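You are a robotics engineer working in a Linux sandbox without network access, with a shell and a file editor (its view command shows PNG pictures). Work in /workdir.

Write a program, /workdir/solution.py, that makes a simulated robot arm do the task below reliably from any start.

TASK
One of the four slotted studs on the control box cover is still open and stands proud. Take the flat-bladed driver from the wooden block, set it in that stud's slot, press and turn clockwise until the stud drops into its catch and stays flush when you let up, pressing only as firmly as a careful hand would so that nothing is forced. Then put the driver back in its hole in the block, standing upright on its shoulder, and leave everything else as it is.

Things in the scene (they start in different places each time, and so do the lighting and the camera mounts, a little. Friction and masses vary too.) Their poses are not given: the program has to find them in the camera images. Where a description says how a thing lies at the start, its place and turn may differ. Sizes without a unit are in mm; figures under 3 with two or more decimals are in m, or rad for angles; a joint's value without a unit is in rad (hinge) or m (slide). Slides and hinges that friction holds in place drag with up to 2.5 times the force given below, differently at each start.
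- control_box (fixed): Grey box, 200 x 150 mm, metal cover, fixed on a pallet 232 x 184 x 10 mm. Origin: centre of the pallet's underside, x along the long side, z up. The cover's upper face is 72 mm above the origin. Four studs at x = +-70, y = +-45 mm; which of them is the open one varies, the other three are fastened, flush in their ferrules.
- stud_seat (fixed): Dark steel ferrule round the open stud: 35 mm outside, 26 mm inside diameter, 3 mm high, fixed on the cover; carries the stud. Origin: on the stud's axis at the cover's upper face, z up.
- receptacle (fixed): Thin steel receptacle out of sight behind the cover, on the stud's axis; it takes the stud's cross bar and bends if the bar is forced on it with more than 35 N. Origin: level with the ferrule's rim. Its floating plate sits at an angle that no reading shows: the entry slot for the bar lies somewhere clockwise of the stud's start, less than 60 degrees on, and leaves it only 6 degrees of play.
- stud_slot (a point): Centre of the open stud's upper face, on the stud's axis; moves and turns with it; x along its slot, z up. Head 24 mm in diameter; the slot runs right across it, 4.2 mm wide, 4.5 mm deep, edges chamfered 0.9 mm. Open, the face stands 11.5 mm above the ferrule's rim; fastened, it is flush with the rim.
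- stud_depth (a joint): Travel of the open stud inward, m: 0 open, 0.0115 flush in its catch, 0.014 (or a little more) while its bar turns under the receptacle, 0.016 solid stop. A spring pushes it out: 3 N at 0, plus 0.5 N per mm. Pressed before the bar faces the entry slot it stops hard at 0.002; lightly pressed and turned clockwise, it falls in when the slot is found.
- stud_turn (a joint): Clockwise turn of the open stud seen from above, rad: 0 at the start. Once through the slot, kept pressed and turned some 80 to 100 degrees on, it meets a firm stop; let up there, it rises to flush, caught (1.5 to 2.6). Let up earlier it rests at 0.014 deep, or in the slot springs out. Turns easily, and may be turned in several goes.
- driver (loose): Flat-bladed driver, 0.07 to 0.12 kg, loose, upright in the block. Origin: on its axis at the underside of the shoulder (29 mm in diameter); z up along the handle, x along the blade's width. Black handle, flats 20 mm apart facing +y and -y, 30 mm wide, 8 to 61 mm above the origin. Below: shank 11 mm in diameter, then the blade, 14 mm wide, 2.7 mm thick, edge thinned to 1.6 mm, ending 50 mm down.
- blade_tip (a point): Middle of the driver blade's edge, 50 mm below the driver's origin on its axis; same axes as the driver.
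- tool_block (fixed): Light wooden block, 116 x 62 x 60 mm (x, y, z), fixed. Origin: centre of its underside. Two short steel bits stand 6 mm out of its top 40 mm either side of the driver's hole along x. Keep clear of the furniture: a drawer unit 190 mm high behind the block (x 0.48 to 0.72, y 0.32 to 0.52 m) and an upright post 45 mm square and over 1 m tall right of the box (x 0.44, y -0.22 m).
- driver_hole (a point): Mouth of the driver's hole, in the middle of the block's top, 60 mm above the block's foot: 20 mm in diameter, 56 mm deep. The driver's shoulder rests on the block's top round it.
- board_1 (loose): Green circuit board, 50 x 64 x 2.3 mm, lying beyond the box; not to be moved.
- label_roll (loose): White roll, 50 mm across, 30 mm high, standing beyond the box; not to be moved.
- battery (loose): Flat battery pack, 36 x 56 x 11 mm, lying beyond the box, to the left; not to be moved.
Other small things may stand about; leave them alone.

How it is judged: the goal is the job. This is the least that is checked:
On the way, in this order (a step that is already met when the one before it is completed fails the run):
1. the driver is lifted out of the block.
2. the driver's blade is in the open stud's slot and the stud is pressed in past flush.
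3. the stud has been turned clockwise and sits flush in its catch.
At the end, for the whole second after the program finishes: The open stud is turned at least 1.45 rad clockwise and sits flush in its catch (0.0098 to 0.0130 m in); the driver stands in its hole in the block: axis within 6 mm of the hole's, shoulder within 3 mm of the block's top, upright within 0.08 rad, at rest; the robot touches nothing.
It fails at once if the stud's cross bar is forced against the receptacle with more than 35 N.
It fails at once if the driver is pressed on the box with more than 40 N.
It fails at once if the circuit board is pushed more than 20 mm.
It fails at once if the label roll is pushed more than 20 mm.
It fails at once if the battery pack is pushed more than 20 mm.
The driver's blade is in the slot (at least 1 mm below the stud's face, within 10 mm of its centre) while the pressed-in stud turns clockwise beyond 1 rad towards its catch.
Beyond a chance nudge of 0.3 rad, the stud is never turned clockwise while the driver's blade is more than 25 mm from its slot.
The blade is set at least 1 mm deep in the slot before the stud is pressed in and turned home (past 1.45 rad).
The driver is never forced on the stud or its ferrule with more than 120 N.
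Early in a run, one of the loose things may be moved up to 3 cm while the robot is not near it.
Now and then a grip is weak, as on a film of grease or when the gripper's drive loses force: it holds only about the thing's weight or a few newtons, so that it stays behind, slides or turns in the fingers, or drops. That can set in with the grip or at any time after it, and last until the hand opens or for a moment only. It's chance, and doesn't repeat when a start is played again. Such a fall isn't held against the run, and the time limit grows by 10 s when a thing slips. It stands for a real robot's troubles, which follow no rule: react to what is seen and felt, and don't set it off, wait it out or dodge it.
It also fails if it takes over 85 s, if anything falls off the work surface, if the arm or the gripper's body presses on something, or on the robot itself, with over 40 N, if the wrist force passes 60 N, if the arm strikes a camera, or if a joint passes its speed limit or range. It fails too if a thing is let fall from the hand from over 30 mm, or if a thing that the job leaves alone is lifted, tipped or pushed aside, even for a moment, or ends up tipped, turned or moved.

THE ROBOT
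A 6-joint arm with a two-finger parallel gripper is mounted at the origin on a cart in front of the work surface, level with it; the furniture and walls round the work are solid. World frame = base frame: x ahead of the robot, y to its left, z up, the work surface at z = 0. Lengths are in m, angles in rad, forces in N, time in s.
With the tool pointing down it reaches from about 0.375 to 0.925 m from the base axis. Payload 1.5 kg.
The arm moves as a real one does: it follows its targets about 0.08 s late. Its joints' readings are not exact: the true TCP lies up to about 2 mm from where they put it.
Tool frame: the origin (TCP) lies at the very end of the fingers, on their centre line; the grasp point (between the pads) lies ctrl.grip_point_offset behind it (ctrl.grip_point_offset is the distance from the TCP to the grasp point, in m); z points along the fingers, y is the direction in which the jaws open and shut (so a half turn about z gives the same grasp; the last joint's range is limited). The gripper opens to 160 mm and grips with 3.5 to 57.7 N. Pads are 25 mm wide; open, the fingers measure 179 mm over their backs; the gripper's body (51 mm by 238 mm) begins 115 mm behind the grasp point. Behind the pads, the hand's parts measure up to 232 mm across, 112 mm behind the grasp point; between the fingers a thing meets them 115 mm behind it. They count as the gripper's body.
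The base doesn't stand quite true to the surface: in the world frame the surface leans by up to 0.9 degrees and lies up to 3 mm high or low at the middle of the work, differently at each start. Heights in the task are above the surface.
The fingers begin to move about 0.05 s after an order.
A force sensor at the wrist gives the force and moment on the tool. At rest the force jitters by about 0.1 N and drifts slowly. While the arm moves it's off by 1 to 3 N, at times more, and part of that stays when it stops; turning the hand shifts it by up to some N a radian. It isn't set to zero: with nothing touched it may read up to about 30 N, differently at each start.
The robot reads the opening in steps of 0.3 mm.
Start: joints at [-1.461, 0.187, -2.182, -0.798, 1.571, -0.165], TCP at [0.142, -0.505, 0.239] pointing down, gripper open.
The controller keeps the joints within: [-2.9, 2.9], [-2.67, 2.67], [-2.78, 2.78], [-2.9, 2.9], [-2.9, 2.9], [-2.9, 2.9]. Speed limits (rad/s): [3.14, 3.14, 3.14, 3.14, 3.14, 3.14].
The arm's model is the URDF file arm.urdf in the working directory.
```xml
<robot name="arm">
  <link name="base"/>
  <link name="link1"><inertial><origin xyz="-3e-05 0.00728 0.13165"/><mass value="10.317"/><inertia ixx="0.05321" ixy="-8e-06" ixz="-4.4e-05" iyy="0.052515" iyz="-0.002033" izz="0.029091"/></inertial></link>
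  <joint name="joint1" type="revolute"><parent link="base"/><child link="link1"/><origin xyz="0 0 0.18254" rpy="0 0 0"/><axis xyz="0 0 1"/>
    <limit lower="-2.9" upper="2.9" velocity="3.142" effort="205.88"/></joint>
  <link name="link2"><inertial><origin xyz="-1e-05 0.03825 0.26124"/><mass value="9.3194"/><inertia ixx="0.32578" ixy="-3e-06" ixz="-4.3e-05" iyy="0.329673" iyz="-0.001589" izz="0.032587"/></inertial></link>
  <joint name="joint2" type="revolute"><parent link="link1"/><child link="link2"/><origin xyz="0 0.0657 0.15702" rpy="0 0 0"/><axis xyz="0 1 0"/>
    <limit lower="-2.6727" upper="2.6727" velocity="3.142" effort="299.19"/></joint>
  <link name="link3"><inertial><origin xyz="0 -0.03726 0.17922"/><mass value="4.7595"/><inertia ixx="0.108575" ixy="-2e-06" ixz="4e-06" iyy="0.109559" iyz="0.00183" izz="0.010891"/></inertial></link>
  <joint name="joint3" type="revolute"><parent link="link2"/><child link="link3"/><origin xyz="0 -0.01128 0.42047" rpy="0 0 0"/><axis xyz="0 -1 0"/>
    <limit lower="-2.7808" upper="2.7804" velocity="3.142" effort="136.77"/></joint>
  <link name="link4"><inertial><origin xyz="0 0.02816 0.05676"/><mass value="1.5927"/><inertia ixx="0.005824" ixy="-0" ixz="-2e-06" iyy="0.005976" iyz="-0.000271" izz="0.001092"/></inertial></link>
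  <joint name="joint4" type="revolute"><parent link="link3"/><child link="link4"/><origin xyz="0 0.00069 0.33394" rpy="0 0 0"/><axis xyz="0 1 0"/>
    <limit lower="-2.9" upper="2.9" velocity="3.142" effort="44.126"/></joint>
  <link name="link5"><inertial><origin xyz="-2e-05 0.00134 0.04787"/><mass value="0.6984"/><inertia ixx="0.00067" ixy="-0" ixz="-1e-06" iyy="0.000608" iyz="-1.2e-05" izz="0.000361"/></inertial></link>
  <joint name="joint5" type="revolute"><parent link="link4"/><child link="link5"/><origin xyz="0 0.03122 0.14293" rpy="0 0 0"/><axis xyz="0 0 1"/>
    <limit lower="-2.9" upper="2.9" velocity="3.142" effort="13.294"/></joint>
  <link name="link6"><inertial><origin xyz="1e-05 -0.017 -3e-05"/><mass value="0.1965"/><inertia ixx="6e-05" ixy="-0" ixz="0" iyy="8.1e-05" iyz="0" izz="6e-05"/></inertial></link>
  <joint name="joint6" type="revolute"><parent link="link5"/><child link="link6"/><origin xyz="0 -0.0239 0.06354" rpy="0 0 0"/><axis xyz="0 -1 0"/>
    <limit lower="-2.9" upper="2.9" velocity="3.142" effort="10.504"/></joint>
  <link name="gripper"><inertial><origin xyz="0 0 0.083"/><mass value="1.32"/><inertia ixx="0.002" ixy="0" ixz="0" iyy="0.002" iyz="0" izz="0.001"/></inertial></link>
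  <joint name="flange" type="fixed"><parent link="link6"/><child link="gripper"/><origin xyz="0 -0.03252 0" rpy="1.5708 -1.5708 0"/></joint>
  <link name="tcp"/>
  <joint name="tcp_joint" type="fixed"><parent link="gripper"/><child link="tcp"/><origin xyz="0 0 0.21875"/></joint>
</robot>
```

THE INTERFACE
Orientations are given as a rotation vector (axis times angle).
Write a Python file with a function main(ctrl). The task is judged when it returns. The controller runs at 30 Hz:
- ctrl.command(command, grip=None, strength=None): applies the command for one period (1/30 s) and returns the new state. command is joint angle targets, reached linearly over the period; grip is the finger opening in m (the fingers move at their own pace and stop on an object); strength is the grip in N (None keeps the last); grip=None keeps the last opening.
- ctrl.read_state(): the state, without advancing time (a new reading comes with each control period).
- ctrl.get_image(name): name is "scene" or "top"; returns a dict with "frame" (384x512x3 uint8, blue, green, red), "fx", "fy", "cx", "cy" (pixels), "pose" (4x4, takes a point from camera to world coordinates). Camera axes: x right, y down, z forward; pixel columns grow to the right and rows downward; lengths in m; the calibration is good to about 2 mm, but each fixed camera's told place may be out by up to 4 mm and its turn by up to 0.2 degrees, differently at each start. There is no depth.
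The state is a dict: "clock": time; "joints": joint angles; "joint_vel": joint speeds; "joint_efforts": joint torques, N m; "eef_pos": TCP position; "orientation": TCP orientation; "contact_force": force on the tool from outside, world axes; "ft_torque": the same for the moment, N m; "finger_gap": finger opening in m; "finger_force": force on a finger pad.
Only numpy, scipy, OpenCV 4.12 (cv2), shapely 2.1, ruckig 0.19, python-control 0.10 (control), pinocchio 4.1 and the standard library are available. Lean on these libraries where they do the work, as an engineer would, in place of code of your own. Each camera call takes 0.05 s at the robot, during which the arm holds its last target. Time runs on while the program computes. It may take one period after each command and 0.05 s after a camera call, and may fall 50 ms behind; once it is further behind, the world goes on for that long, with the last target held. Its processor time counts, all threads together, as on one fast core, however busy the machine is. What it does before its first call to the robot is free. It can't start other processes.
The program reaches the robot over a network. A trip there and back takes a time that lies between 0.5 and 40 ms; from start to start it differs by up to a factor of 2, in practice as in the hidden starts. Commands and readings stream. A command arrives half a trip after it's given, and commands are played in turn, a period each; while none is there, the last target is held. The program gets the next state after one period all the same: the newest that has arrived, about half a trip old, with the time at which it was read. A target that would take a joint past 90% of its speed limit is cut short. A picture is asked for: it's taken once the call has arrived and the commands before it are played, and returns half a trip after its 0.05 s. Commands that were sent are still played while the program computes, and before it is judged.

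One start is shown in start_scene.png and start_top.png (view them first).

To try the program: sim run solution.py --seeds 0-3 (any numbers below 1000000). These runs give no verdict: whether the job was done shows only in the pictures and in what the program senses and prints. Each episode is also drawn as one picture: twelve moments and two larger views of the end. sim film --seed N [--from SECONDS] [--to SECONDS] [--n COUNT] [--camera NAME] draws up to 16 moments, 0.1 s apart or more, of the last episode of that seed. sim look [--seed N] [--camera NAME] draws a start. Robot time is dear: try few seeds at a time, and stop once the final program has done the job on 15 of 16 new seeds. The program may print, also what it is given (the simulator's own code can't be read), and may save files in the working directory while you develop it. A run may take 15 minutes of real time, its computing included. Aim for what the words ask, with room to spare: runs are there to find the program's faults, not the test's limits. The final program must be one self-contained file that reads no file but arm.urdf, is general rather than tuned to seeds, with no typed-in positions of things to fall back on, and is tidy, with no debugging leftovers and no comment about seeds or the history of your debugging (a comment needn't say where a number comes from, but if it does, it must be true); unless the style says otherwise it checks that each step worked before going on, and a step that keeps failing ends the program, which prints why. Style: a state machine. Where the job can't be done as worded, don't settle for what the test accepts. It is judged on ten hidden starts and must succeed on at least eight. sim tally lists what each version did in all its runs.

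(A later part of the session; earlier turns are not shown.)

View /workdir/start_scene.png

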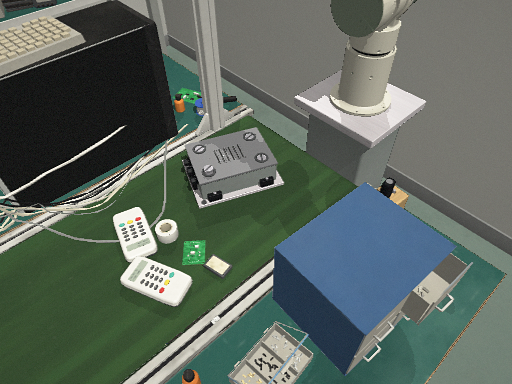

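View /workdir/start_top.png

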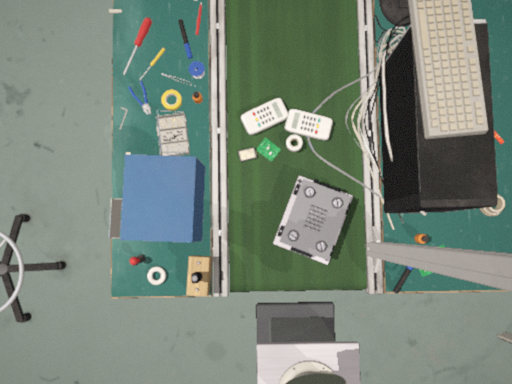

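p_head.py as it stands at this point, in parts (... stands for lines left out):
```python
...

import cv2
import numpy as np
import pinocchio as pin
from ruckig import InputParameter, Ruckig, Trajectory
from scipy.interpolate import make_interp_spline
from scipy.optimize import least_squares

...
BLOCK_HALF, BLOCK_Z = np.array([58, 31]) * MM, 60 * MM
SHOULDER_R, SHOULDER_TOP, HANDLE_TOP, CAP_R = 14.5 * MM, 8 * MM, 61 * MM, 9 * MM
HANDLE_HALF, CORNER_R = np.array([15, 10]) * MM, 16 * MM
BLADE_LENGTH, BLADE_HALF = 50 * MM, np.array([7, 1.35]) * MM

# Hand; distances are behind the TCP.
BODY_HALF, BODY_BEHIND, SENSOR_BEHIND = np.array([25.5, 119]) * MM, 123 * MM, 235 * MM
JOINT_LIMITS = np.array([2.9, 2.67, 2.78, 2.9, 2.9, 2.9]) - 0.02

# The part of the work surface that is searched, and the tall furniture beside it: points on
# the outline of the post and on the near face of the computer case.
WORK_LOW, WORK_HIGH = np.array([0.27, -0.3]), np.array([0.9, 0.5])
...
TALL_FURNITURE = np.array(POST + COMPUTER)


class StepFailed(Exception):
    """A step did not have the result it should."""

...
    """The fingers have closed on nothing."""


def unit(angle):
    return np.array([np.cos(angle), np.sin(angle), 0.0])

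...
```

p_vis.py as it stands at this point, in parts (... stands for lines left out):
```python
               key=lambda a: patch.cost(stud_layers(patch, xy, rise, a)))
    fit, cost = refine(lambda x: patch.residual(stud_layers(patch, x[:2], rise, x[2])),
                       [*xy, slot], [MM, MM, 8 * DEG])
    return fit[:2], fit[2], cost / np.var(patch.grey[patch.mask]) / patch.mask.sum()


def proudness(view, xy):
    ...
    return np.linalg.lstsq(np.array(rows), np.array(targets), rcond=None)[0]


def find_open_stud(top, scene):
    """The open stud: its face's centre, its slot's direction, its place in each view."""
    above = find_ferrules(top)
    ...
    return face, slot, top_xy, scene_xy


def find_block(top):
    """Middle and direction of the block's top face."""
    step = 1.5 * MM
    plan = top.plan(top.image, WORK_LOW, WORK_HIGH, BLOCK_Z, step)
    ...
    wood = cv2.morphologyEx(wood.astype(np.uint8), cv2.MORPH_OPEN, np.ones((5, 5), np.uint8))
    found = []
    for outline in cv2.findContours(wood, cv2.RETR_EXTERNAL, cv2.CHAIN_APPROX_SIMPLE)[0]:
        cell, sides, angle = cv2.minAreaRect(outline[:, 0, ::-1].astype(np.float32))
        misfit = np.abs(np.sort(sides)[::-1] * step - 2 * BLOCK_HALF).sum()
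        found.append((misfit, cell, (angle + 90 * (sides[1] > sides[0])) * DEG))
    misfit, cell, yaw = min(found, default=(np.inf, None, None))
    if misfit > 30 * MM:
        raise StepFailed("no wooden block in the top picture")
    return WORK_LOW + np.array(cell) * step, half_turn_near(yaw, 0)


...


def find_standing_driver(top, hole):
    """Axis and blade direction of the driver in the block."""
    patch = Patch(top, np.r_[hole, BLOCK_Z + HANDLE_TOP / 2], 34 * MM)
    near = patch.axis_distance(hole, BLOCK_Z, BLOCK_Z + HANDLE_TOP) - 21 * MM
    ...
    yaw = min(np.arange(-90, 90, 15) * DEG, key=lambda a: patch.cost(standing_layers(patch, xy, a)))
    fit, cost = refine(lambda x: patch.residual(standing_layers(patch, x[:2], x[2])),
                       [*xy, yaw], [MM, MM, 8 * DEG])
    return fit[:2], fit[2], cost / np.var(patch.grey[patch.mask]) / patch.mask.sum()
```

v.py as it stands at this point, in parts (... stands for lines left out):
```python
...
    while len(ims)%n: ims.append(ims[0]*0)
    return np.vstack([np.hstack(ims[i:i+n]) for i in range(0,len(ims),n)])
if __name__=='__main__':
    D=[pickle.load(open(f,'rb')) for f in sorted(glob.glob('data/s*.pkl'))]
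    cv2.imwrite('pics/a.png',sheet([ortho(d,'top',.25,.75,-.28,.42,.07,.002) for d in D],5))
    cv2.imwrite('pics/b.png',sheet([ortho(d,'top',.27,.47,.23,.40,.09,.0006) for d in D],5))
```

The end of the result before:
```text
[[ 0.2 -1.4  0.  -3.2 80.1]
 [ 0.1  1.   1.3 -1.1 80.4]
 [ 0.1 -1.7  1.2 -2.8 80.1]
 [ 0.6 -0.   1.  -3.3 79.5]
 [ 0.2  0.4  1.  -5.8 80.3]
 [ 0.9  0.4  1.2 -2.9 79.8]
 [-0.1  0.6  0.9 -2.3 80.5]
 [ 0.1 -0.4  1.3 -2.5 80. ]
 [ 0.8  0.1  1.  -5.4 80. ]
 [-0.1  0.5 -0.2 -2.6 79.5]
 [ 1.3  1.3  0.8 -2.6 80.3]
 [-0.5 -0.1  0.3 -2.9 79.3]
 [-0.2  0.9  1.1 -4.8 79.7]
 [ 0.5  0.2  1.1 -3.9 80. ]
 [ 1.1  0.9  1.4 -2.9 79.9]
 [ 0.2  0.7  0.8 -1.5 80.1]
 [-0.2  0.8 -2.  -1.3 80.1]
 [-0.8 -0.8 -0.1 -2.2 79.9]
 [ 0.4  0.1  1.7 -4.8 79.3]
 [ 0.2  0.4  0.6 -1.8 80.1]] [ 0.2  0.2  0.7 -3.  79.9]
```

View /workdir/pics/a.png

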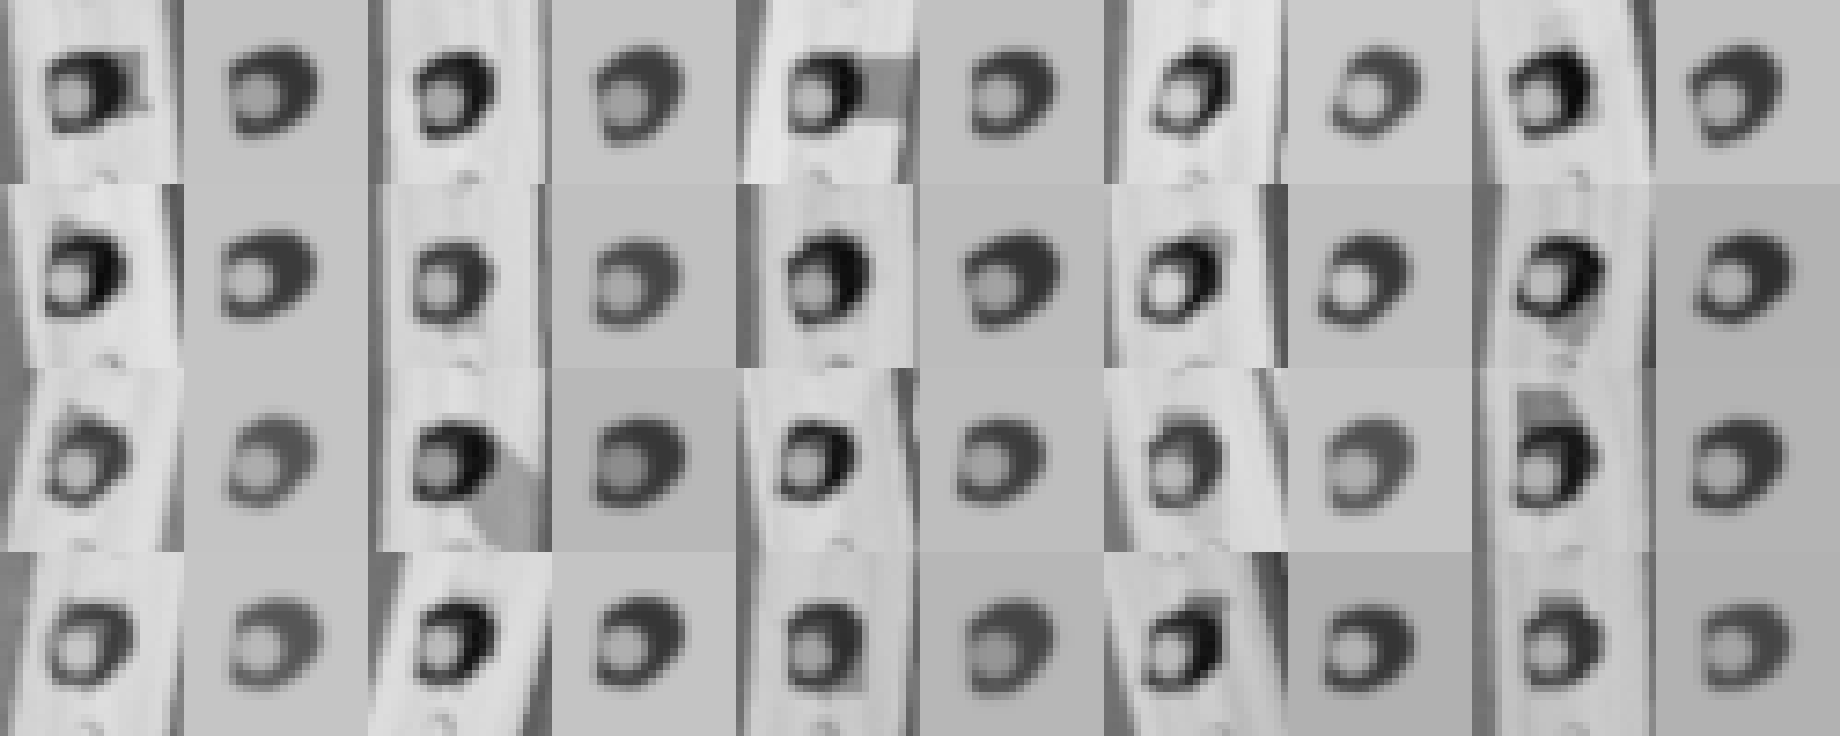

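```bash
cd /workdir; python3 - <<'E'
s=open('p_head.py').read()
s=s.replace('import pinocchio as pin\n','import pinocchio as pin\nimport shapely\n')
s=s.replace('''BLADE_LENGTH, BLADE_HALF = 50 * MM, np.array([7, 1.35]) * MM
''','''BLADE_LENGTH, BLADE_HALF = 50 * MM, np.array([7, 1.35]) * MM
SHANK_R, HOLE_R = 5.5 * MM, 10 * MM
HANDLE_MIDDLE = (SHOULDER_TOP + HANDLE_TOP) / 2
''')
s=s.replace('''STUD_XY =''','''COVER_HALF = np.array([100, 75]) * MM
STUD_XY =''')
s=s.replace('''JOINT_LIMITS =''','''FINGER_HALF_WIDTH, FINGER_BEVEL = 12.5 * MM, 1.5 * MM
JOINT_LIMITS =''')
a=s.index('# The part of the work');b=s.index('class StepFailed')
s=s[:a]+'''# The part of the work surface that is searched, and the furniture beside it.
WORK_LOW, WORK_HIGH = np.array([0.27, -0.3]), np.array([0.9, 0.5])
POST = shapely.box(0.4175, -0.2425, 0.4625, -0.1975)
COMPUTER = shapely.box(0.55, -0.45, 1.0, -0.255)
DRAWERS = shapely.box(0.48, 0.32, 0.72, 0.52)
TALL_OUTLINE = shapely.get_coordinates(shapely.segmentize([POST, COMPUTER], 5 * MM))


'''+s[b:]
s=s.replace('''def unit(angle):''','''class GripWeak(StepFailed):
    """The driver is not held firmly."""


def unit(angle):''')
open('p_head.py','w').write(s)

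s=open('p_vis.py').read()
a=s.index('def find_open_stud');b=s.index('def find_block')
s=s[:a]+'''def find_open_stud(scene, above):
    """Which of the ferrules seen from above holds the proud stud, and its place in the scene view."""
    middle, step = above.mean(axis=0), 1.5 * MM
    low = middle - 0.13
    _, cell = best_pattern(ring_match(scene, low, middle + 0.13, step), (above - middle) / step)
    aslant = above - middle + low + cell * step
    scores = np.array([proudness(scene, xy) for xy in aslant])
    if scores.max() < 0:
        raise StepFailed("no stud stands proud")
    return scores.argmax(), aslant[scores.argmax()]


'''+s[b:]
s=s.replace('''"""Middle and direction of the block's top face."""''','''"""The middle of the block's top face."""''')
s=s.replace('cell, sides, angle =','cell, sides, _ =').replace('found.append((misfit, cell, (angle + 90 * (sides[1] > sides[0])) * DEG))','found.append((misfit, cell))').replace('misfit, cell, yaw = min(found, default=(np.inf, None, None))','misfit, cell = min(found, default=(np.inf, None))').replace(' * step, half_turn_near(yaw, 0)',' * step')
s=s.replace('''"""Axis and blade direction of the driver in the block."""''','''"""Axis and blade direction of the driver in the block; None if it does not stand there."""''')
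s=s.replace('''    return fit[:2], fit[2], cost / np.var(patch.grey[patch.mask]) / patch.mask.sum()
''','''@@''')
s=s.replace('@@','''    return fit[:2], fit[2], cost / np.var(patch.grey[patch.mask]) / patch.mask.sum()
''',1)
s=s.replace('@@','''    _, empty = refine(lambda x: patch.residual([patch.inside(np.abs(patch.at(BLOCK_Z, x)) - HOLE_R)]),
                      hole, [MM, MM])
    spread = np.var(patch.grey[patch.mask]) * patch.mask.sum()
    print("         standing", cost / spread, empty / spread, (fit[:2] - hole) / MM)
    if cost > min(0.7 * empty, 0.45 * spread) or np.linalg.norm(fit[:2] - hole) > 10 * MM:
        return None
    return fit[:2], fit[2]


def find_fallen_driver(before, now, cover):
    """Middle of the handle, direction of the blade and level of a driver that lies somewhere.

    It is what has changed in the top picture in the shape of a black bar with a thin end.
    """
    step, level = 2 * MM, 12 * MM
    old, new = (view.plan(view.image, WORK_LOW, WORK_HIGH, level, step) for view in (before, now))
    old *= np.median(new, axis=(0, 1)) / np.median(old, axis=(0, 1))
    changed = np.clip((np.linalg.norm(new - old, axis=2) - 8) / 25, 0, 1)
    black, white = np.percentile(now.grey, [0.5, 99.5])
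    dark = np.clip((0.33 - (new.max(axis=2) - black) / (white - black)) / 0.1, 0, 1)
    cells = np.mgrid[-45:46, -45:46].transpose(1, 2, 0) * step
    found = []
    for heading in np.arange(-180, 180, 6) * DEG:
        along, across = np.moveaxis(cells @ rot2(heading), -1, 0)
        height = HANDLE_MIDDLE - along
        beyond = np.maximum(np.abs(height - HANDLE_TOP / 2) - HANDLE_TOP / 2, np.abs(across) - 13 * MM)
        handle = np.clip(0.5 - beyond / step, 0, 1)
        round_it = np.clip(0.5 - (beyond - 6 * MM) / step, 0, 1) - handle
        beyond = np.maximum(np.abs(height + BLADE_LENGTH / 2) - BLADE_LENGTH / 2, np.abs(across) - SHANK_R)
        shank = np.clip(0.5 - beyond / step, 0, 1)
        score = (cv2.filter2D(changed * dark, -1, (handle - 0.5 * round_it * (1 - shank)) / handle.sum())
                 + cv2.filter2D(changed, -1, 0.3 * shank / shank.sum()))
        found.append((score.max(), np.unravel_index(score.argmax(), score.shape), heading))
    score, cell, heading = max(found)
    print("         fallen", score)
    if score < 0.5:
        raise StepFailed("the driver is nowhere to be seen")
    xy = WORK_LOW + np.array(cell) * step
    on_cover = now.on_plane(now.project(np.r_[xy, level]), COVER_Z + level)
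    return (on_cover, heading, COVER_Z) if cover.contains(shapely.Point(on_cover)) else (xy, heading, 0.0)
''',1)
open('p_vis.py','w').write(s)
E
cat > p_arm.py <<'E'


# ---------------------------------------------------------------- motion and touch

def progress(speed, acceleration):
    """A jerk-limited run from 0 to 1 that takes 0.4 s or more, one value each control period."""
    request, run = InputParameter(1), Trajectory(1)
    request.target_position = [1.0]
    request.max_velocity, request.max_acceleration = [speed], [acceleration]
    request.max_jerk = [min(5 * acceleration, 32 / 0.4 ** 3)]
    Ruckig(1).calculate(request, run)
    times = np.linspace(0, run.duration, int(np.ceil(run.duration / DT)) + 1)[1:]
    return [run.at_time(t)[0][0] for t in times]


def seated_tip(along=0.0):
    """The blade's tip in the tool frame, with the finger ends on the driver's shoulder."""
    return np.array([along, 0.0, SHOULDER_TOP + BLADE_LENGTH - FINGER_BEVEL])


class Arm:
    """Steers a working point (the TCP or the blade's tip) by place, yaw and pitch of the hand."""

    def __init__(self, ctrl):
        self.ctrl = ctrl
        self.model = pin.buildModelFromUrdf("arm.urdf")
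        self.data = self.model.createData()
        self.frame = self.model.getFrameId("tcp")
        self.state = ctrl.read_state()
        self.joints = np.array(self.state["joints"])
        self.grip = self.strength = None
        self.holding = False      # the driver should be in the fingers
        self.weak = False         # the grip's force has failed since the fingers closed
        self.stop_if_weak = False
        self.tool = np.zeros(3)   # the working point in the tool frame
        tcp = self.tcp_at(self.joints)
        self.target = tcp.translation.copy()
        self.yaw, self.pitch = np.arctan2(tcp.rotation[1, 0], tcp.rotation[0, 0]), 0.0
        self.bias = self.raw_wrench()
        self.sense()

    def tcp_at(self, joints):
        pin.framesForwardKinematics(self.model, self.data, joints)
        return self.data.oMf[self.frame].copy()

    def raw_wrench(self):
        return np.r_[self.state["contact_force"], self.state["ft_torque"]]

    def sense(self):
        """Update the working point's place, the force on it and the twist about the hand's axis."""
        turn = pin.exp3(np.array(self.state["orientation"]))
        self.place = self.state["eef_pos"] + turn @ self.tool
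        self.gap = self.state["finger_gap"]
        force, moment = np.split(self.raw_wrench() - self.bias, 2)
        self.load = np.linalg.norm(force)
        # Over the long lever to the sensor the moments tell sideways forces best.
        lever = turn @ (self.tool + UP * SENSOR_BEHIND)
        force[:2] = (lever[:2] * force[2] + [moment[1], -moment[0]]) / min(lever[2], -0.1)
        self.force = force
        self.twist = -(moment - np.cross(lever, force)) @ turn[:, 2]

    def lean(self, place, yaw):
        """The tilt about the blade's edge that keeps the hand's body off the tall furniture."""
        across, along = ((TALL_OUTLINE - place[:2]) @ rot2(yaw)).T
        beside = np.maximum(np.abs(across) - BODY_HALF[0], 0)
        overlap = BODY_HALF[1] + 13 * MM - np.abs(along) - beside ** 2 / (22 * MM)
        worst = overlap.argmax()
        tilt = np.clip(overlap[worst] / (BODY_BEHIND + self.tool[2]), 0, 15 * DEG)
        return tilt * np.sign(along[worst])

    def solve(self, place, yaw, pitch, joints):
        """Joint angles for a pose of the working point, starting from the given ones."""
        turn = pin.rpy.rpyToMatrix(np.pi + self.lean(place, yaw), pitch, yaw)
        goal = place - turn @ self.tool
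        for _ in range(40):
            jacobian = pin.computeFrameJacobian(self.model, self.data, joints, self.frame,
                                                pin.LOCAL_WORLD_ALIGNED)
            tcp = pin.updateFramePlacement(self.model, self.data, self.frame)
            error = np.r_[goal - tcp.translation, pin.log3(turn @ tcp.rotation.T)]
            if np.abs(error).max() < 1e-6:
                return joints
            change = np.linalg.solve(jacobian, error)
            joints = joints + change / max(1, np.abs(change).max() / 0.3)
        raise StepFailed("a pose is out of reach")

    def footprint(self, joints):
        """The outline, from above, of the hand's body and the wrist."""
        tcp = self.tcp_at(joints)
        corners = [tcp.act(np.array([x * BODY_HALF[0], y * BODY_HALF[1], -z]))[:2]
                   for x in (-1, 1) for y in (-1, 1) for z in (BODY_BEHIND, SENSOR_BEHIND)]
        wrist = shapely.LineString([self.data.oMi[i].translation[:2] for i in (4, 5, 6)])
        return shapely.MultiPoint(corners).convex_hull | wrist.buffer(55 * MM)

    def go(self, place, yaw, pitch):
        """One control period."""
        joints = self.solve(place, yaw, pitch, self.joints)
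        if np.any(np.abs(joints) > JOINT_LIMITS) or np.abs(joints - self.joints).max() > 2.7 * DT:
            raise StepFailed("a move is beyond the joints' limits")
        self.target, self.yaw, self.pitch, self.joints = place, yaw, pitch, joints
        self.state = self.ctrl.command(joints, grip=self.grip, strength=self.strength)
        self.sense()
        if not self.holding:
            return
        if self.gap < 12 * MM:
            self.holding = False
            raise DriverLost("the driver has left the fingers")
        self.weak |= self.state["finger_force"] < 0.3 * self.strength
        if self.weak and self.stop_if_weak:
            raise GripWeak("the grip has lost its force")

    def step(self, velocity=0.0, spin=0.0, give=False):
        """One period at a velocity; with `give` the working point yields to sideways force."""
        if give:
            push = self.force * (1 - UP)
            size = np.linalg.norm(push)
            velocity = velocity + push * np.clip(size - 0.5, 0, 12) / max(size, 0.5) * MM
        swing = abs(self.lean(self.target, self.yaw + spin * DT) - self.lean(self.target, self.yaw))
        spin /= max(1, swing / (7 * DEG * DT))
        self.go(self.target + velocity * DT, self.yaw + spin * DT, self.pitch)

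    def wait(self, seconds, give=False):
        for _ in range(round(seconds / DT)):
            self.step(give=give)

    def tare(self, settle=0.2):
        self.wait(settle)
        readings = []
        for _ in range(4):
            self.step()
            readings.append(self.raw_wrench())
        self.bias = np.mean(readings, axis=0)
        self.sense()

    def use_tool(self, tool):
        """Steer another working point from now on, without moving."""
        self.tool = np.array(tool, float)
        self.target = self.tcp_at(self.joints).act(self.tool)
        self.sense()

    def move(self, *places, yaw=None, pitch=None, speed=0.5, guard=20.0):
        """A smooth move through the places; it is given up if the hand meets something."""
        points = np.array([self.target, *places])
        knots = np.r_[0, np.cumsum(np.linalg.norm(np.diff(points, axis=0), axis=1) + 1e-6)]
        path = make_interp_spline(knots / knots[-1], points, k=min(2, len(places)))
        start = np.array([self.yaw, self.pitch])
        turn = np.array([self.yaw if yaw is None else yaw, self.pitch if pitch is None else pitch]) - start
        course, leans = [self.joints], []
        for share in np.linspace(0, 1, 17):
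            angles = start + share * turn
            course.append(self.solve(path(share), *angles, course[-1]))
            leans.append(self.lean(path(share), angles[0]))
        if np.any(np.abs(course) > JOINT_LIMITS):
            raise StepFailed("a move is beyond the joints' limits")
        length = knots[-1] + 0.3 * abs(turn[1])
        angle = 16 * (np.abs(np.diff(course, axis=0)).max() + 2 * np.abs(np.diff(leans)).max()) + 1e-6
        limit = self.load + guard
        for share in progress(min(speed / length, 1.9 / angle), min(1.2 / length, 5 / angle)):
            self.go(path(share), *(start + share * turn))
            if self.load > limit:
                self.go(self.target + (self.place - self.target) / 4, self.yaw, self.pitch)
                raise StepFailed("the hand met something on its way")

    def rise_to(self, z):
        if self.target[2] < z - 0.5 * MM:
            self.move(np.r_[self.target[:2], z], speed=0.25)

    def touch(self, direction, distance, speed, force, give=False):
        """Advance until pushed back with `force`; the place of the touch, or None."""
        end = self.target @ direction + distance
        while self.target @ direction < end:
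            self.step(direction * speed, give=give)
            if -self.force @ direction > force:
                ahead = (self.target - self.place) @ direction
                self.target = self.target - direction * min(ahead, 2.5 * MM)
                return self.place
        return None
E
cat > p_job.py <<'E'


# ---------------------------------------------------------------- the job

OPEN_GAP, CAGE_GAP, GRIP_FORCE = 52 * MM, 22 * MM, 40.0
LIGHT_PRESS = 8.0         # on the stud while its entry slot is sought
BLADE_PLAY = 13 * DEG     # the blade turns this far either way in the slot before the stud follows
CARRY_Z = 140 * MM        # of the tip: clear of the box even if the driver hangs low in the fingers
LOOKOUT = np.array([0.32, 0.0, 0.28])                           # the cameras see block and stud
PAST_POST = np.array([[0.18, -0.27, 0.28], [0.29, -0.15, 0.28]])  # from the start to the lookout
MAX_FAILURES = 4


class Resistance:
    """Tells when a turn is blocked.

    The sensor's twist drifts as the hand turns and the wrist motor's torque jumps when its speed
    changes, so both must have risen over the last few degrees.
    """

    def __init__(self, arm, sense):
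        self.arm, self.sense, self.start, self.history = arm, sense, arm.yaw, []

    def blocked(self, keen):
        """With `keen` a small rise counts, once the blade's play has been taken up."""
        arm = self.arm
        turned = self.sense * (arm.yaw - self.start)
        if turned > 3 * DEG:
            self.history.append([turned, -self.sense * arm.twist, -self.sense * arm.state["joint_efforts"][5]])
        earlier = [row[1:] for row in self.history if 4 * DEG < turned - row[0] < 12 * DEG]
        if len(earlier) < 3:
            return False
        twist, torque = np.mean(self.history[-2:], axis=0)[1:] - np.median(earlier, axis=0)
        keen = keen and turned > BLADE_PLAY + 14 * DEG
        return twist > 0.03 and torque > (0.04 if keen else 0.125)


class Job:
    def __init__(self, ctrl):
        self.ctrl, self.arm = ctrl, Arm(ctrl)
        self.park, self.park_yaw = self.arm.target, self.arm.yaw
        self.first_top = self.cover = None  # the top picture at the start; the cover's outline
        self.seen_above = self.seen_aslant = None  # where each camera puts the open stud
        self.face = self.slot = None        # the middle of its face when proud; its slot's direction
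        self.felt = False                   # `face` has been confirmed by touch
        self.rest = 0.0                     # how deep the stud rests when let up
        self.stud_turn = self.entry = 0.0   # its clockwise turn: now, and at the entry slot
        self.sweep = -1                     # the sense in which the entry slot is sought
        self.misses = 0                     # tries at the slot since the last that went in
        self.fastened = False
        self.hole_seen = self.hole = None   # the hole's mouth: for the top camera, for the arm
        self.driver = None                  # place and direction at which to take the driver
        self.taken_off_centre = None        # the hand's offset along x if it took it from the hole

    def run(self):
        after_failure = {
            self.survey: self.survey, self.grasp: self.let_go, self.lift: self.regrip,
            self.locate: self.regrip, self.insert: self.after_miss, self.seek_entry: self.let_up,
            self.press: self.let_up, self.turn: self.let_up, self.let_up: self.withdraw,
            self.withdraw: self.regrip, self.regrip: self.regrip, self.stow: self.stow,
            self.release: self.let_go, self.search: self.search, self.pick_up: self.let_go,
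        }
        failures = Counter()
        state = self.survey
        while state is not None:
            print(f"{self.arm.state['clock']:5.1f} s  {state.__name__}")
            self.arm.stop_if_weak = state in (self.insert, self.seek_entry, self.press, self.turn)
            try:
                state = state()
            except StepFailed as why:
                print(f"         {state.__name__} failed: {why}")
                failures[state] += 1
                if failures[state] > MAX_FAILURES:
                    print(f"Giving up: {state.__name__} keeps failing ({why}).")
                    return
                lost = isinstance(why, DriverLost)
                state = self.let_go if lost else after_failure.get(state, self.let_go)
        print("Done: the stud is flush in its catch and the driver stands in its block.")

    # ---- helpers

    def with_driver(self):
        """What is to be done next with the driver in the hand."""
        if self.fastened:
            return self.stow
        return self.insert if self.felt else self.locate

    def depth(self):
        """How far the stud is pressed in, given that the blade is on the floor of its slot."""
        return self.face[2] - SLOT_DEPTH - self.arm.place[2]

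    def slot_yaw(self):
        """The hand's yaw along the slot that leaves the wrist most room to turn clockwise."""
        arm = self.arm
        wrist = arm.solve(self.face, arm.yaw, 0.0, arm.joints)[5]
        return half_turn_near(self.slot, arm.yaw + wrist + JOINT_LIMITS[5] - 5 * DEG - np.pi / 2)

    def drive(self, sink, spin=0.0):
        """One period with the blade in the slot; the stud follows once the play is taken up."""
        self.arm.step(-UP * sink, spin, give=True)
        slot = np.clip(self.slot, self.arm.yaw - BLADE_PLAY, self.arm.yaw + BLADE_PLAY)
        self.stud_turn += self.slot - slot
        self.slot = slot

    def set_gap(self, gap, seconds):
        """Open or close the fingers gently, without gripping."""
        arm = self.arm
        arm.holding, arm.strength = False, 10.0
        for arm.grip in np.linspace(arm.gap, gap, round(seconds / DT)):
            arm.step(give=True)

    def close_on_driver(self):
        """Set the finger ends on the standing driver's shoulder and grip the handle's flats."""
        arm = self.arm
        if arm.touch(-UP, 60 * MM, 12 * MM, 2.5, give=True) is None:
            raise DriverLost("the fingers did not meet the driver's shoulder")
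        for period in range(18):
            if period == 8:
                arm.grip, arm.strength = 0.0, GRIP_FORCE
            arm.step(UP * np.clip(arm.force[2] - 1.5, -3, 8) * 0.5 * MM, give=True)
        if abs(arm.gap - 2 * HANDLE_HALF[1]) > 1.2 * MM:
            raise DriverLost(f"the fingers are {arm.gap / MM:.1f} mm apart, not on the flats")
        arm.holding, arm.weak = True, False

    def feel_head(self, out, reach):
        """Touch the stud's head from a side; how much further that way it is than expected."""
        self.arm.tare(0.25)
        touch = self.arm.touch(-out, 24 * MM, 11 * MM, 0.55)
        if touch is None:
            raise StepFailed("the blade did not meet the side of the stud")
        return (touch - self.face) @ out - reach

    def feel_hole_wall(self, direction):
        """With the shank in the hole: where the hole's middle is along a direction, or None."""
        touch = self.arm.touch(direction, 11 * MM, 13 * MM, 0.9)
        return None if touch is None else touch @ direction - (HOLE_R - SHANK_R)

    # ---- states: finding and taking the driver

    def survey(self):
        """Find the open stud and the driver before the arm comes into the pictures."""
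        self.arm.wait(0.2)
        top, scene = look(self.ctrl, "top"), look(self.ctrl, "scene")
        ferrules = find_ferrules(top)
        index, aslant = find_open_stud(scene, ferrules)
        self.seen_above = fit_stud(top, ferrules[index], PROUD)[0]
        self.seen_aslant, self.slot, _ = fit_stud(scene, aslant, PROUD)
        self.face = triangulate([(top, self.seen_above), (scene, self.seen_aslant)], RIM_Z + PROUD)
        self.first_top = top
        self.cover = shapely.Polygon(ferrules).buffer(30 * MM, join_style="mitre")
        standing = find_standing_driver(top, find_block(top))
        if standing is None:
            raise StepFailed("no driver stands in the block")
        self.hole_seen, yaw = standing
        self.hole = np.r_[self.hole_seen + self.face[:2] - self.seen_above, BLOCK_Z]
        self.driver = self.hole[:2].copy(), yaw
        print(f"         open stud at {self.face.round(4)}, slot at {self.slot / DEG:.0f} deg")
        self.arm.grip, self.arm.strength = OPEN_GAP, 10.0
        self.arm.move(*PAST_POST, LOOKOUT, np.r_[self.driver[0], 0.17], yaw=yaw, speed=0.55)
        return self.grasp

    def grasp(self):
        """Close loosely round the handle, turn it square to the drawer unit, then grip it."""
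        arm = self.arm
        xy, yaw = self.driver
        arm.move(np.r_[xy, BLOCK_Z + HANDLE_TOP + 10 * MM], yaw=yaw, pitch=0.0)
        arm.tare(0.1)
        if arm.touch(-UP, HANDLE_TOP - 16 * MM, 60 * MM, 6.0) is not None:
            raise StepFailed("a finger landed on something")
        arm.tare(0.15)
        self.set_gap(CAGE_GAP, 0.6)
        arm.wait(0.2, give=True)
        if arm.gap > CAGE_GAP + 2 * MM:
            raise StepFailed(f"the handle holds the fingers {arm.gap / MM:.1f} mm apart")
        while abs(arm.yaw) > 1.5 * DEG:
            arm.step(spin=-np.sign(arm.yaw) * 60 * DEG, give=True)
        self.close_on_driver()
        arm.use_tool(seated_tip())
        self.hole[2] = arm.place[2] + BLADE_LENGTH
        self.taken_off_centre = arm.place[0] - xy[0]
        return self.lift

    def lift(self):
        """Raise the driver, feeling on the way where exactly its hole is."""
        arm = self.arm
        arm.stop_if_weak = True
        for _ in range(9):
            arm.step(UP * 20 * MM, give=True)
        middle = self.feel_hole_wall(unit(-np.pi / 2))
        if middle is not None:
            print("         hole y", (-middle - self.hole_seen[1]) / MM, (-middle - self.hole[1]) / MM)
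            self.hole[1] = -middle
        arm.move(np.r_[arm.target[0], self.hole[1], self.hole[2] - 15 * MM], speed=0.15)
        arm.stop_if_weak = False
        arm.rise_to(CARRY_Z)
        return self.with_driver()

    # ---- states: the stud

    def locate(self):
        """Feel for the stud's head: its face, its side twice with the blade's flat, once with its end."""
        arm = self.arm
        yaw = self.slot_yaw()
        arm.rise_to(self.face[2] + 10 * MM)
        arm.move(np.r_[self.face[:2], arm.target[2]], yaw=yaw - np.pi / 2)
        arm.tare()
        touch = arm.touch(-UP, arm.target[2] - self.face[2] - 6 * MM, 28 * MM, 2.5)
        if touch is None:
            touch = arm.touch(-UP, 15 * MM, 12 * MM, 2.0)
        if touch is None:
            raise StepFailed("the blade did not meet the stud's face")
        print("         face", (touch[2] - self.face[2]) / MM)
        if touch[2] > self.face[2] + 7 * MM:
            arm.touch(-UP, 55 * MM, 15 * MM, LIGHT_PRESS, give=True)
            if arm.place[2] < self.face[2] + 5 * MM:
                raise GripWeak("the driver slides in the fingers")
            print("         the driver has slid down in the fingers: putting it back to take it anew")
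            arm.use_tool(arm.tool + UP * (touch[2] - self.face[2]))
            return self.stow
        arm.stop_if_weak = True
        self.face[2] = touch[2]

        # Keep to the side away from the post, and go round the head with the blade's flat to it.
        first = yaw if np.sin(yaw) + np.cos(yaw) > 0 else yaw + np.pi
        out, between, side = (unit(first + turn) for turn in (0, np.pi / 4, np.pi / 2))
        flat, end = HEAD_R + BLADE_HALF[1], HEAD_R + BLADE_HALF[0]
        over, low = UP * 4 * MM, -UP * 6.5 * MM

        def go_round(*offsets, **angles):
            arm.move(*(self.face + offset for offset in offsets), guard=6.0, **angles)

        go_round(over)
        go_round(over + out * (flat + 9 * MM))
        go_round(low + out * (flat + 9 * MM))
        shift = self.feel_head(out, flat)
        self.face += out * shift
        go_round(low + out * (flat + 5 * MM))
        go_round(low + between * (flat + 9 * MM), low + side * (flat + 9 * MM), yaw=yaw)
        shift2 = self.feel_head(side, flat)
        self.face += side * shift2
        go_round(low + side * (flat + 5 * MM))
        go_round(low + side * (flat + 3 * MM) + out * (end + 8 * MM), low + out * (end + 11 * MM))
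        along = -self.feel_head(out, end) * (out @ unit(yaw))
        print("         shifts", shift / MM, shift2 / MM, along / MM, self.face, (self.face[:2] - self.seen_above) / MM)
        if abs(arm.tool[0] + along) > 11 * MM:
            raise GripWeak("the driver has turned in the fingers")
        arm.use_tool(seated_tip(arm.tool[0] + along))
        if self.taken_off_centre is not None:
            self.hole[0] += self.taken_off_centre + along
            self.taken_off_centre = None
        go_round(low + out * (end + 3 * MM), over + out * (end + 3 * MM))
        self.felt = True
        return self.insert

    def insert(self):
        """Lower the blade to the floor of the slot; after a miss, a little turned."""
        arm = self.arm
        yaw = self.slot_yaw() + [0, -14 * DEG, 14 * DEG][self.misses % 3]
        above = self.face + UP * 3 * MM
        arm.rise_to(above[2])
        if arm.target[2] > above[2] + 20 * MM:
            arm.stop_if_weak = False
            arm.move(np.r_[above[:2], arm.target[2]], yaw=yaw)
            arm.tare(0.1)
            arm.touch(-UP, arm.target[2] - above[2], 30 * MM, 2.5)
            arm.stop_if_weak = True
            above[2] = arm.target[2]
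        arm.move(above, yaw=yaw, guard=6.0)
        arm.tare(0.25)
        touch = arm.touch(-UP, SOLID_DEPTH + SLOT_DEPTH + 6 * MM, 8 * MM, 2.6, give=True)
        print("         insert depth", self.depth() / MM)
        if touch is None or self.depth() < self.rest - 1.5 * MM:
            raise StepFailed("the blade did not go into the slot")
        self.slot, self.misses = yaw, 0
        return self.seek_entry if self.rest == 0 else self.press

    def after_miss(self):
        """Choose between a new grip, another try at the slot and finding the stud anew."""
        if self.arm.weak:
            return self.regrip
        self.misses += 1
        if self.rest == 0 and (self.misses % 3 == 0 or self.depth() < -SLOT_DEPTH - 2 * MM):
            return self.locate
        return self.stow if self.misses % 3 == 0 else self.insert

    def seek_entry(self):
        """Turn lightly pressed until the stud gives way; go back over the range if it doesn't."""
        arm = self.arm
        while arm.force[2] < LIGHT_PRESS - 2 and self.depth() < 3.2 * MM:
            self.drive(4 * MM)
        resistance, depths, forces = Resistance(arm, self.sweep), [], []
        while self.depth() < 3.2 * MM and not resistance.blocked(keen=False):
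            depths.append(self.depth())
            forces.append(arm.force[2])
            if len(depths) > 16:
                sank = depths[-1] - np.median(depths[-12:-4]) > 0.35 * MM
                eased = np.median(forces[-12:-4]) - forces[-1] > 2.8
                if sank or eased:
                    break
            if self.sweep < 0 and self.stud_turn > 75 * DEG:
                self.sweep = 1
                return self.seek_entry
            if self.sweep > 0 and self.stud_turn < -10 * DEG:
                self.sweep = -1
                raise StepFailed("the stud found no entry slot")
            self.drive(np.clip(LIGHT_PRESS - forces[-1], -5, 5) * 0.5 * MM, self.sweep * 16 * DEG)
        self.entry = self.stud_turn
        return self.press

    def press(self):
        """Press the stud through the entry slot down to its solid stop."""
        arm = self.arm
        for _ in range(4):
            self.drive(0.0, np.sign(self.slot - arm.yaw) * 14 * DEG)
        start = self.depth()
        while arm.force[2] < SPRING_PRELOAD + SPRING_RATE * max(self.depth(), 7 * MM) + 3.5:
            if self.depth() > SOLID_DEPTH + 6 * MM:
                raise StepFailed("the stud's solid stop was not felt")
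            free = start + 1 * MM < self.depth() < UNDER_DEPTH - 0.5 * MM
            self.drive(11 * MM if free else 3.5 * MM)
        print("         pressed", self.depth() / MM, self.stud_turn / DEG)
        if self.depth() < 3.2 * MM:
            return self.seek_entry
        if self.depth() < UNDER_DEPTH + 0.5 * MM:
            self.felt = self.rest > 0
            raise StepFailed(f"the stud sticks {self.depth() / MM:.1f} mm in")
        self.face[2] -= self.depth() - SOLID_DEPTH
        return self.turn

    def turn(self):
        """Turn clockwise, held just off the solid stop, as far as the firm stop."""
        arm = self.arm
        resistance, spin = Resistance(arm, -1), 10 * DEG
        while arm.joints[5] < JOINT_LIMITS[5] - 1 * DEG:
            gone = self.stud_turn - self.entry
            if resistance.blocked(keen=gone > 65 * DEG):
                break
            if gone > 135 * DEG:
                raise StepFailed("the stud met no stop")
            wanted = 32 * DEG if gone < 62 * DEG else 16 * DEG
            spin += np.clip(wanted - spin, -40 * DEG * DT, 40 * DEG * DT)
            self.drive(4 * (SOLID_DEPTH - 0.7 * MM - self.depth()), -spin)
        return self.let_up

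    def let_up(self):
        """Ease off; the height at which the spring stops pushing tells where the stud rests."""
        arm = self.arm
        ease = (self.slot - arm.yaw) * 0.7
        for _ in range(9):
            self.drive(0.0, ease / (9 * DT))
        # The arm bends sideways under the press; take that out as the force goes.
        bend, pressed = (arm.place - arm.target) * (1 - UP), max(arm.force[2], 2.0)
        least = pressed
        while arm.force[2] > 2.0 and self.depth() > -SLOT_DEPTH:
            arm.target = arm.target + bend * max(least - arm.force[2], 0) / pressed
            least = min(least, arm.force[2])
            self.drive(-6 * MM)
        depth = self.depth()
        print(f"         the stud rests {depth / MM:.1f} mm in, turned by {self.stud_turn / DEG:.0f} deg", (self.stud_turn - self.entry) / DEG)
        self.fastened = self.stud_turn - self.entry > 65 * DEG and abs(depth - PROUD) < 1.4 * MM
        self.rest = depth if depth > PROUD - 1.4 * MM else 0.0
        return self.regrip if arm.weak else self.withdraw

    def withdraw(self):
        """Lift the blade out and feel sideways whether it has come along."""
        arm = self.arm
        arm.stop_if_weak = True
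        while arm.target[2] < self.face[2] - min(self.rest, PROUD) + 5 * MM:
            arm.step(UP * 25 * MM, give=True)
        arm.tare(0.15)
        here = arm.target
        if arm.touch(unit(arm.yaw + np.pi / 2), 4 * MM, 12 * MM, 1.0) is not None:
            arm.move(here)
            raise GripWeak("the driver stays behind in the slot")
        return self.with_driver()

    # ---- states: putting the driver back

    def stow(self):
        """Lower the driver into its hole, hopping about the mouth if it lands beside it."""
        arm = self.arm
        arm.rise_to(CARRY_Z)
        yaw = arm.yaw if arm.pitch else 0.0
        arm.move(self.hole + UP * 50 * MM, yaw=yaw)
        arm.tare()
        seat = self.hole[2] - BLADE_LENGTH
        for along, across in ((0, 0), (5, 0), (-5, 0), (0, 5), (0, -5), (10, 0), (-10, 0), (15, 0), (-15, 0)):
            if along or across:
                arm.rise_to(arm.place[2] + 4 * MM)
                arm.move(np.r_[self.hole[:2] + rot2(yaw) @ [along, across] * MM, arm.target[2]])
            touch = self.lower((self.hole[2] + 3 * MM, 35), (self.hole[2] - 4 * MM, 15), (seat + 4 * MM, 38),
                               (seat - 12 * MM, 12))
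            print("         stowed", (arm.place - self.hole) / MM, arm.force)
            if touch is not None and touch[2] < self.hole[2] - 6 * MM:
                break
        else:
            raise StepFailed("the driver did not go into its hole")
        if touch[2] > seat + 3 * MM:
            # Either it hangs low in the fingers or it has caught on the hole's edge.
            arm.rise_to(arm.place[2] + 2 * MM)
            side = unit(yaw + np.pi / 2)
            left, right = self.feel_hole_wall(side), self.feel_hole_wall(-side)
            if left is not None and right is not None:
                arm.move(arm.target + side * ((left - right) / 2 - arm.target @ side))
            self.lower((seat - 12 * MM, 15))
        return self.release

    def lower(self, *stages):
        """Go down in stages (height, speed in mm/s) until the driver touches."""
        for z, speed in stages:
            touch = self.arm.touch(-UP, self.arm.target[2] - z, speed * MM, 3.5, give=True)
            if touch is not None:
                return touch
        return None

    def release(self):
        arm = self.arm
        arm.wait(0.2, give=True)
        gripped_across_width = arm.gap > HANDLE_HALF.sum()
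        self.driver = arm.place[:2].copy(), half_turn_near(arm.yaw + gripped_across_width * np.pi / 2, 0)
        self.set_gap(OPEN_GAP, 0.45)
        arm.use_tool(np.zeros(3))
        arm.rise_to(BLOCK_Z + HANDLE_TOP + (40 * MM if arm.pitch else 20 * MM))
        if arm.pitch:
            arm.move(arm.target + UP * 20 * MM, pitch=0.0)
        return self.inspect if self.fastened else self.grasp

    def inspect(self):
        """Stand back and look whether the driver stands in its block and the stud is flush."""
        arm = self.arm
        arm.move(LOOKOUT, yaw=0.0, pitch=0.0)
        arm.wait(0.1)
        standing = find_standing_driver(look(self.ctrl, "top"), self.hole_seen)
        if standing is None:
            return self.search
        offset = standing[0] - self.hole_seen
        if self.fastened and proudness(look(self.ctrl, "scene"), self.seen_aslant) > 0.5:
            print("         the stud is seen to stand proud")
            self.fastened, self.felt, self.rest = False, False, 0.0
        if self.fastened and np.linalg.norm(offset) < 5.5 * MM:
            return None
        self.driver = self.hole[:2] + offset, standing[1]
        arm.move(np.r_[self.driver[0], 0.17], yaw=standing[1])
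        return self.grasp

    # ---- states: recovering from a weak grip or a fall

    def regrip(self):
        """Stand the driver on what is below it, open the fingers round it and take it again."""
        arm = self.arm
        if arm.holding:
            arm.touch(-UP, 70 * MM, 15 * MM, 5.0, give=True)
        in_block = np.linalg.norm(arm.place[:2] - self.hole[:2]) < 20 * MM
        arm.target = arm.target + UP * 1.5 * MM
        self.set_gap(32 * MM, 0.2)
        arm.wait(0.15)
        arm.target = arm.target + UP * 1.5 * MM
        self.set_gap(CAGE_GAP, 0.3)
        self.close_on_driver()
        if in_block:
            return self.lift
        self.taken_off_centre = None
        return self.withdraw

    def let_go(self):
        """Open the hand and take it up, out of the way."""
        arm = self.arm
        arm.holding, arm.grip, arm.strength = False, OPEN_GAP, 10.0
        arm.wait(0.3)
        arm.use_tool(np.zeros(3))
        arm.rise_to(0.2)
        near_block = np.linalg.norm(arm.target[:2] - self.hole[:2]) < 30 * MM
        return self.inspect if near_block else self.search

    def search(self):
        """Go back to where the first pictures were taken and look where the driver has fallen."""
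        arm = self.arm
        if np.linalg.norm(arm.target - self.park) > 10 * MM:
            arm.rise_to(0.2)
            route = [LOOKOUT] if np.linalg.norm(arm.target - LOOKOUT) > 30 * MM else []
            arm.move(*route, *PAST_POST[::-1], self.park, yaw=self.park_yaw, pitch=0.0, speed=0.55)
        arm.wait(0.2)
        top = look(self.ctrl, "top")
        look(self.ctrl, "scene")
        if find_standing_driver(top, self.hole_seen) is not None:
            arm.move(*PAST_POST, LOOKOUT, yaw=0.0, speed=0.55)
            return self.inspect
        xy, heading, level = find_fallen_driver(self.first_top, top, self.cover)
        self.driver = np.r_[xy + self.face[:2] - self.seen_above, level], heading
        print(f"         the driver lies at {self.driver[0].round(3)}, heading {heading / DEG:.0f} deg")
        self.pick_pose = self.plan_pick_up()
        arm.move(*PAST_POST, LOOKOUT, yaw=0.0, speed=0.55)
        return self.pick_up

    def plan_pick_up(self):
        """Place, yaw and pitch of a hand that takes the lying driver from its handle's end, aslant.

        The slant leaves the hand clear of the work surface once the driver is turned upright.
        """
        arm = self.arm
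        middle, heading = self.driver
        lookout = arm.solve(LOOKOUT, 0.0, 0.0, arm.joints)
        for slant in (32 * DEG, 26 * DEG, 20 * DEG):
            yaw = half_turn_near(heading, 0)
            pitch = -slant * np.sign(np.cos(yaw - heading))
            place = middle + UP * FINGER_HALF_WIDTH * np.sin(slant) + unit(heading) * 6 * MM * np.tan(slant)
            joints = arm.solve(place, yaw, pitch, arm.solve(place + UP * 0.1, yaw, 0.0, lookout))
            clearance = min(arm.footprint(joints).distance(thing) for thing in (POST, COMPUTER, DRAWERS))
            if np.all(np.abs(joints) < JOINT_LIMITS - 0.03) and clearance > 3 * MM:
                return place, yaw, pitch
        raise StepFailed("the driver lies where the hand cannot take it")

    def pick_up(self):
        """Take the lying driver and turn it upright on the way to the block."""
        arm = self.arm
        (middle, heading), (place, yaw, pitch) = self.driver, self.pick_pose
        arm.move(np.r_[place[:2], 0.16], yaw=yaw, pitch=pitch)
        arm.move(place + UP * 40 * MM, speed=0.25, guard=8.0)
        arm.tare(0.15)
        touch = arm.touch(-UP, 32 * MM, 35 * MM, 3.0)
        if touch is None:
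            touch = arm.touch(-UP, 18 * MM, 14 * MM, 2.5)
        print("         pick touch", None if touch is None else (touch - place) / MM)
        if touch is None or touch[2] > place[2] + 16 * MM:
            raise StepFailed("the fingers did not get down beside the handle")
        surface = middle[2] + touch[2] - place[2]
        arm.target = arm.target + UP * 1.5 * MM
        self.set_gap(2 * HANDLE_HALF[0] - 2 * MM, 0.6)
        arm.grip, arm.strength = 0.0, GRIP_FORCE
        arm.wait(0.4, give=True)
        print("         pick gap", arm.gap)
        if not 18 * MM < arm.gap < 35 * MM:
            raise StepFailed("the fingers did not close on the handle")
        arm.holding, arm.weak = True, False

        # On one of its flats the handle is propped up by the shoulder, and the blade points upward.
        on_flat = arm.gap > HANDLE_HALF.sum()
        slope = on_flat * np.arctan2(SHOULDER_R - HANDLE_HALF[1], HANDLE_TOP - SHOULDER_TOP)
        axis = unit(heading) * np.cos(slope) + UP * np.sin(slope)
        across = unit(heading + np.pi / 2)
        origin = middle + unit(heading) * HANDLE_MIDDLE + across * ((arm.place - middle) @ across)
        origin[2] = surface + SHOULDER_R
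        arm.use_tool(arm.tcp_at(np.array(arm.state["joints"])).actInv(origin + axis * BLADE_LENGTH))
        arm.rise_to(0.2)
        sense = -np.sign(pitch)
        arm.move(np.r_[self.hole[0], self.hole[1] - 0.06, 0.2], yaw=(45 + 90 * sense) * DEG,
                 pitch=pitch + sense * (np.pi / 2 + slope))
        return self.stow


def main(ctrl):
    Job(ctrl).run()
E
sed -i 's/        self.taken_off_centre = None        # the hand/        self.pick_pose = None               # place, yaw and pitch of the hand for a fallen driver\n&/' p_job.py
sed -i '/^COVER_HALF/d' p_head.py
sh mk.sh; cat > tv5.py <<'E'
from solution import *
import pickle,glob
for f in sorted(glob.glob('data/s*.pkl')):
    top=View(pickle.load(open(f,'rb'))['im']['top'],(.65,0));find_standing_driver(top,find_block(top))
E
python3 tv5.py; sim run dev.py --seeds 5-7 | python3 ren.py
```

```text
         standing 0.1268646872971823 0.5056212379690578 [0.12958463 1.74905453]
         standing 0.07514709312032533 0.5660495905783085 [-1.12766031  2.09824454]
         standing 0.17847183390186133 0.5170202135045483 [-1.12603769  1.12014295]
         standing 0.1197674557815949 0.5110566055529284 [-0.3308871  3.2804031]
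         standing 0.10488745485378813 0.5178631092060645 [-0.86342147  6.19873446]
         standing 0.10791087659162249 0.5409162319492504 [-0.30210754  3.31044022]
         standing 0.06372301942248289 0.6211091897180756 [-1.05101203  2.88253727]
         standing 0.10783820744907738 0.5229056876475563 [-1.12642663  2.04446708]
         standing 0.09783926633440827 0.5190357666024327 [-0.18346795  5.49016999]
         standing 0.1207953295508435 0.5699196877253855 [0.08462064 3.04324735]
         standing 0.07276082879299992 0.6027762111176327 [0.51143753 3.84518034]
         standing 0.1510368237599596 0.5299808630788296 [-0.8549203   2.86224368]
         standing 0.09116075279284312 0.5614034677836232 [-1.21492063  5.66874248]
         standing 0.11187027505969101 0.5948252467020385 [-0.65527948  4.11984359]
         standing 0.14171976123102104 0.5674019453024584 [-0.21222956  3.82808801]
         standing 0.07368037087932632 0.6224046755513513 [-0.57345828  2.22052539]
         standing 0.06463896082463351 0.5506483335102501 [1.73182125 2.09363638]
         standing 0.11412953393680168 0.6071604186639411 [-0.67377822  1.39274124]
         standing 0.18462581436929976 0.5471012042898387 [-1.32006156  4.82861577]
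         standing 0.10675841108898536 0.627877585879032 [-0.46931531  2.21697654]
seed 5: ran (48.18 s, 0.19 s of it while the program computed)
  peaks (forces smoothed over 0.04 s; joint_speed as a share of its limit): {'wrist_N': 15.18, 'joint_speed': 0.6}
  printed:
      0.0 s  survey
             standing 0.10815619582007585 0.5465542113925488 [-0.29720062  3.2099618 ]
             open stud at [0.6266 0.0069 0.0856], slot at -34 deg
      3.1 s  grasp
      7.9 s  lift
             hole y 0.3006279641906695 1.1316776966561193
      9.9 s  locate
             face -1.804618197654484
             shifts -2.450908275251424 0.9824391017041294 -5.178320624487703 [0.62511483 0.00910235 0.08375416] [1.09447483 1.34800793]
     23.9 s  insert
             insert depth -0.20893538389317456
     25.9 s  seek_entry
     28.5 s  press
             pressed 16.074821636584662 15.800000000000493
     30.8 s  turn
     35.1 s  let_up
             the stud rests 11.2 mm in, turned by 116 deg 100.44444444444491
     36.7 s  withdraw
     37.6 s  stow
             stowed [  0.28342702   0.1850222  -50.03328018] [-1.23735089 -0.85742495  4.232942  ]
     43.5 s  release
     44.9 s  inspect
             standing 0.11421038512647234 0.5420118251860266 [0.05834265 4.73300652]
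    Done: the stud is flush in its catch and the driver stands in its block.
seed 6: ran (45.49 s, 0.18 s of it while the program computed)
  peaks (forces smoothed over 0.04 s; joint_speed as a share of its limit): {'wrist_N': 16.45, 'joint_speed': 0.59}
  printed:
      0.0 s  survey
             standing 0.06338507175073313 0.6165909868607145 [-1.04414643  2.86085311]
             open stud at [0.4463 0.0673 0.0868], slot at -21 deg
      3.0 s  grasp
      7.5 s  lift
             hole y 1.6972920897743715 2.0798167221491304
      9.5 s  locate
             face 3.619274508352574
             shifts -2.5206210346630336 3.3334953123465465 -2.1364717150790384 [0.44516135 0.07131885 0.09043242] [-1.14563646  3.63809775]
     22.0 s  insert
             insert depth -0.015302186839594167
     24.0 s  seek_entry
     26.3 s  press
             pressed 16.163914019601126 11.533333333333422
     28.5 s  turn
     32.8 s  let_up
             the stud rests 11.1 mm in, turned by 110 deg 98.84444444444519
     34.1 s  withdraw
     35.0 s  stow
             stowed [  0.58178586   0.3129865  -50.00208696] [-0.37075746 -0.2325206   3.53058663]
     41.0 s  release
     42.4 s  inspect
             standing 0.09211236310980908 0.5967350110664118 [-0.58882663  4.02008494]
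    Done: the stud is flush in its catch and the driver stands in its block.
seed 7: ran (47.47 s, 0.18 s of it while the program computed)
  peaks (forces smoothed over 0.04 s; joint_speed as a share of its limit): {'wrist_N': 14.83, 'joint_speed': 0.59}
  printed:
      0.0 s  survey
             standing 0.1061906177519358 0.5193900092912179 [-1.1560953   1.95595243]
             open stud at [0.458  0.0218 0.0862], slot at -4 deg
      3.0 s  grasp
      7.9 s  lift
             hole y 1.1725131445223802 -0.3067895206003701
     10.1 s  locate
             face -0.40003990748305185
             shifts -1.558546947520117 -0.5456130079934101 -1.1616960088580222 [0.4563561  0.02133661 0.08580858] [-2.7718421   1.04812547]
     23.2 s  insert
             insert depth -0.07009500124675883
     25.1 s  seek_entry
     28.2 s  press
             pressed 16.146000089238665 24.33333333333339
     30.5 s  turn
     34.8 s  let_up
             the stud rests 11.1 mm in, turned by 124 deg 99.37777777777845
     36.1 s  withdraw
     37.0 s  stow
             stowed [  0.55613233   0.32899697 -50.02158561] [-0.79677674 -0.61725715  4.55897043]
     43.0 s  release
     44.4 s  inspect
             standing 0.09571105404505341 0.5091818910149881 [-0.55141408  4.01524096]
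    Done: the stud is flush in its catch and the driver stands in its block.
seed 5 drawn, picture: /workdir/pics/film_31_5.png
seed 6 drawn, picture: /workdir/pics/film_31_6.png
seed 7 drawn, picture: /workdir/pics/film_31_7.png
3 run
```

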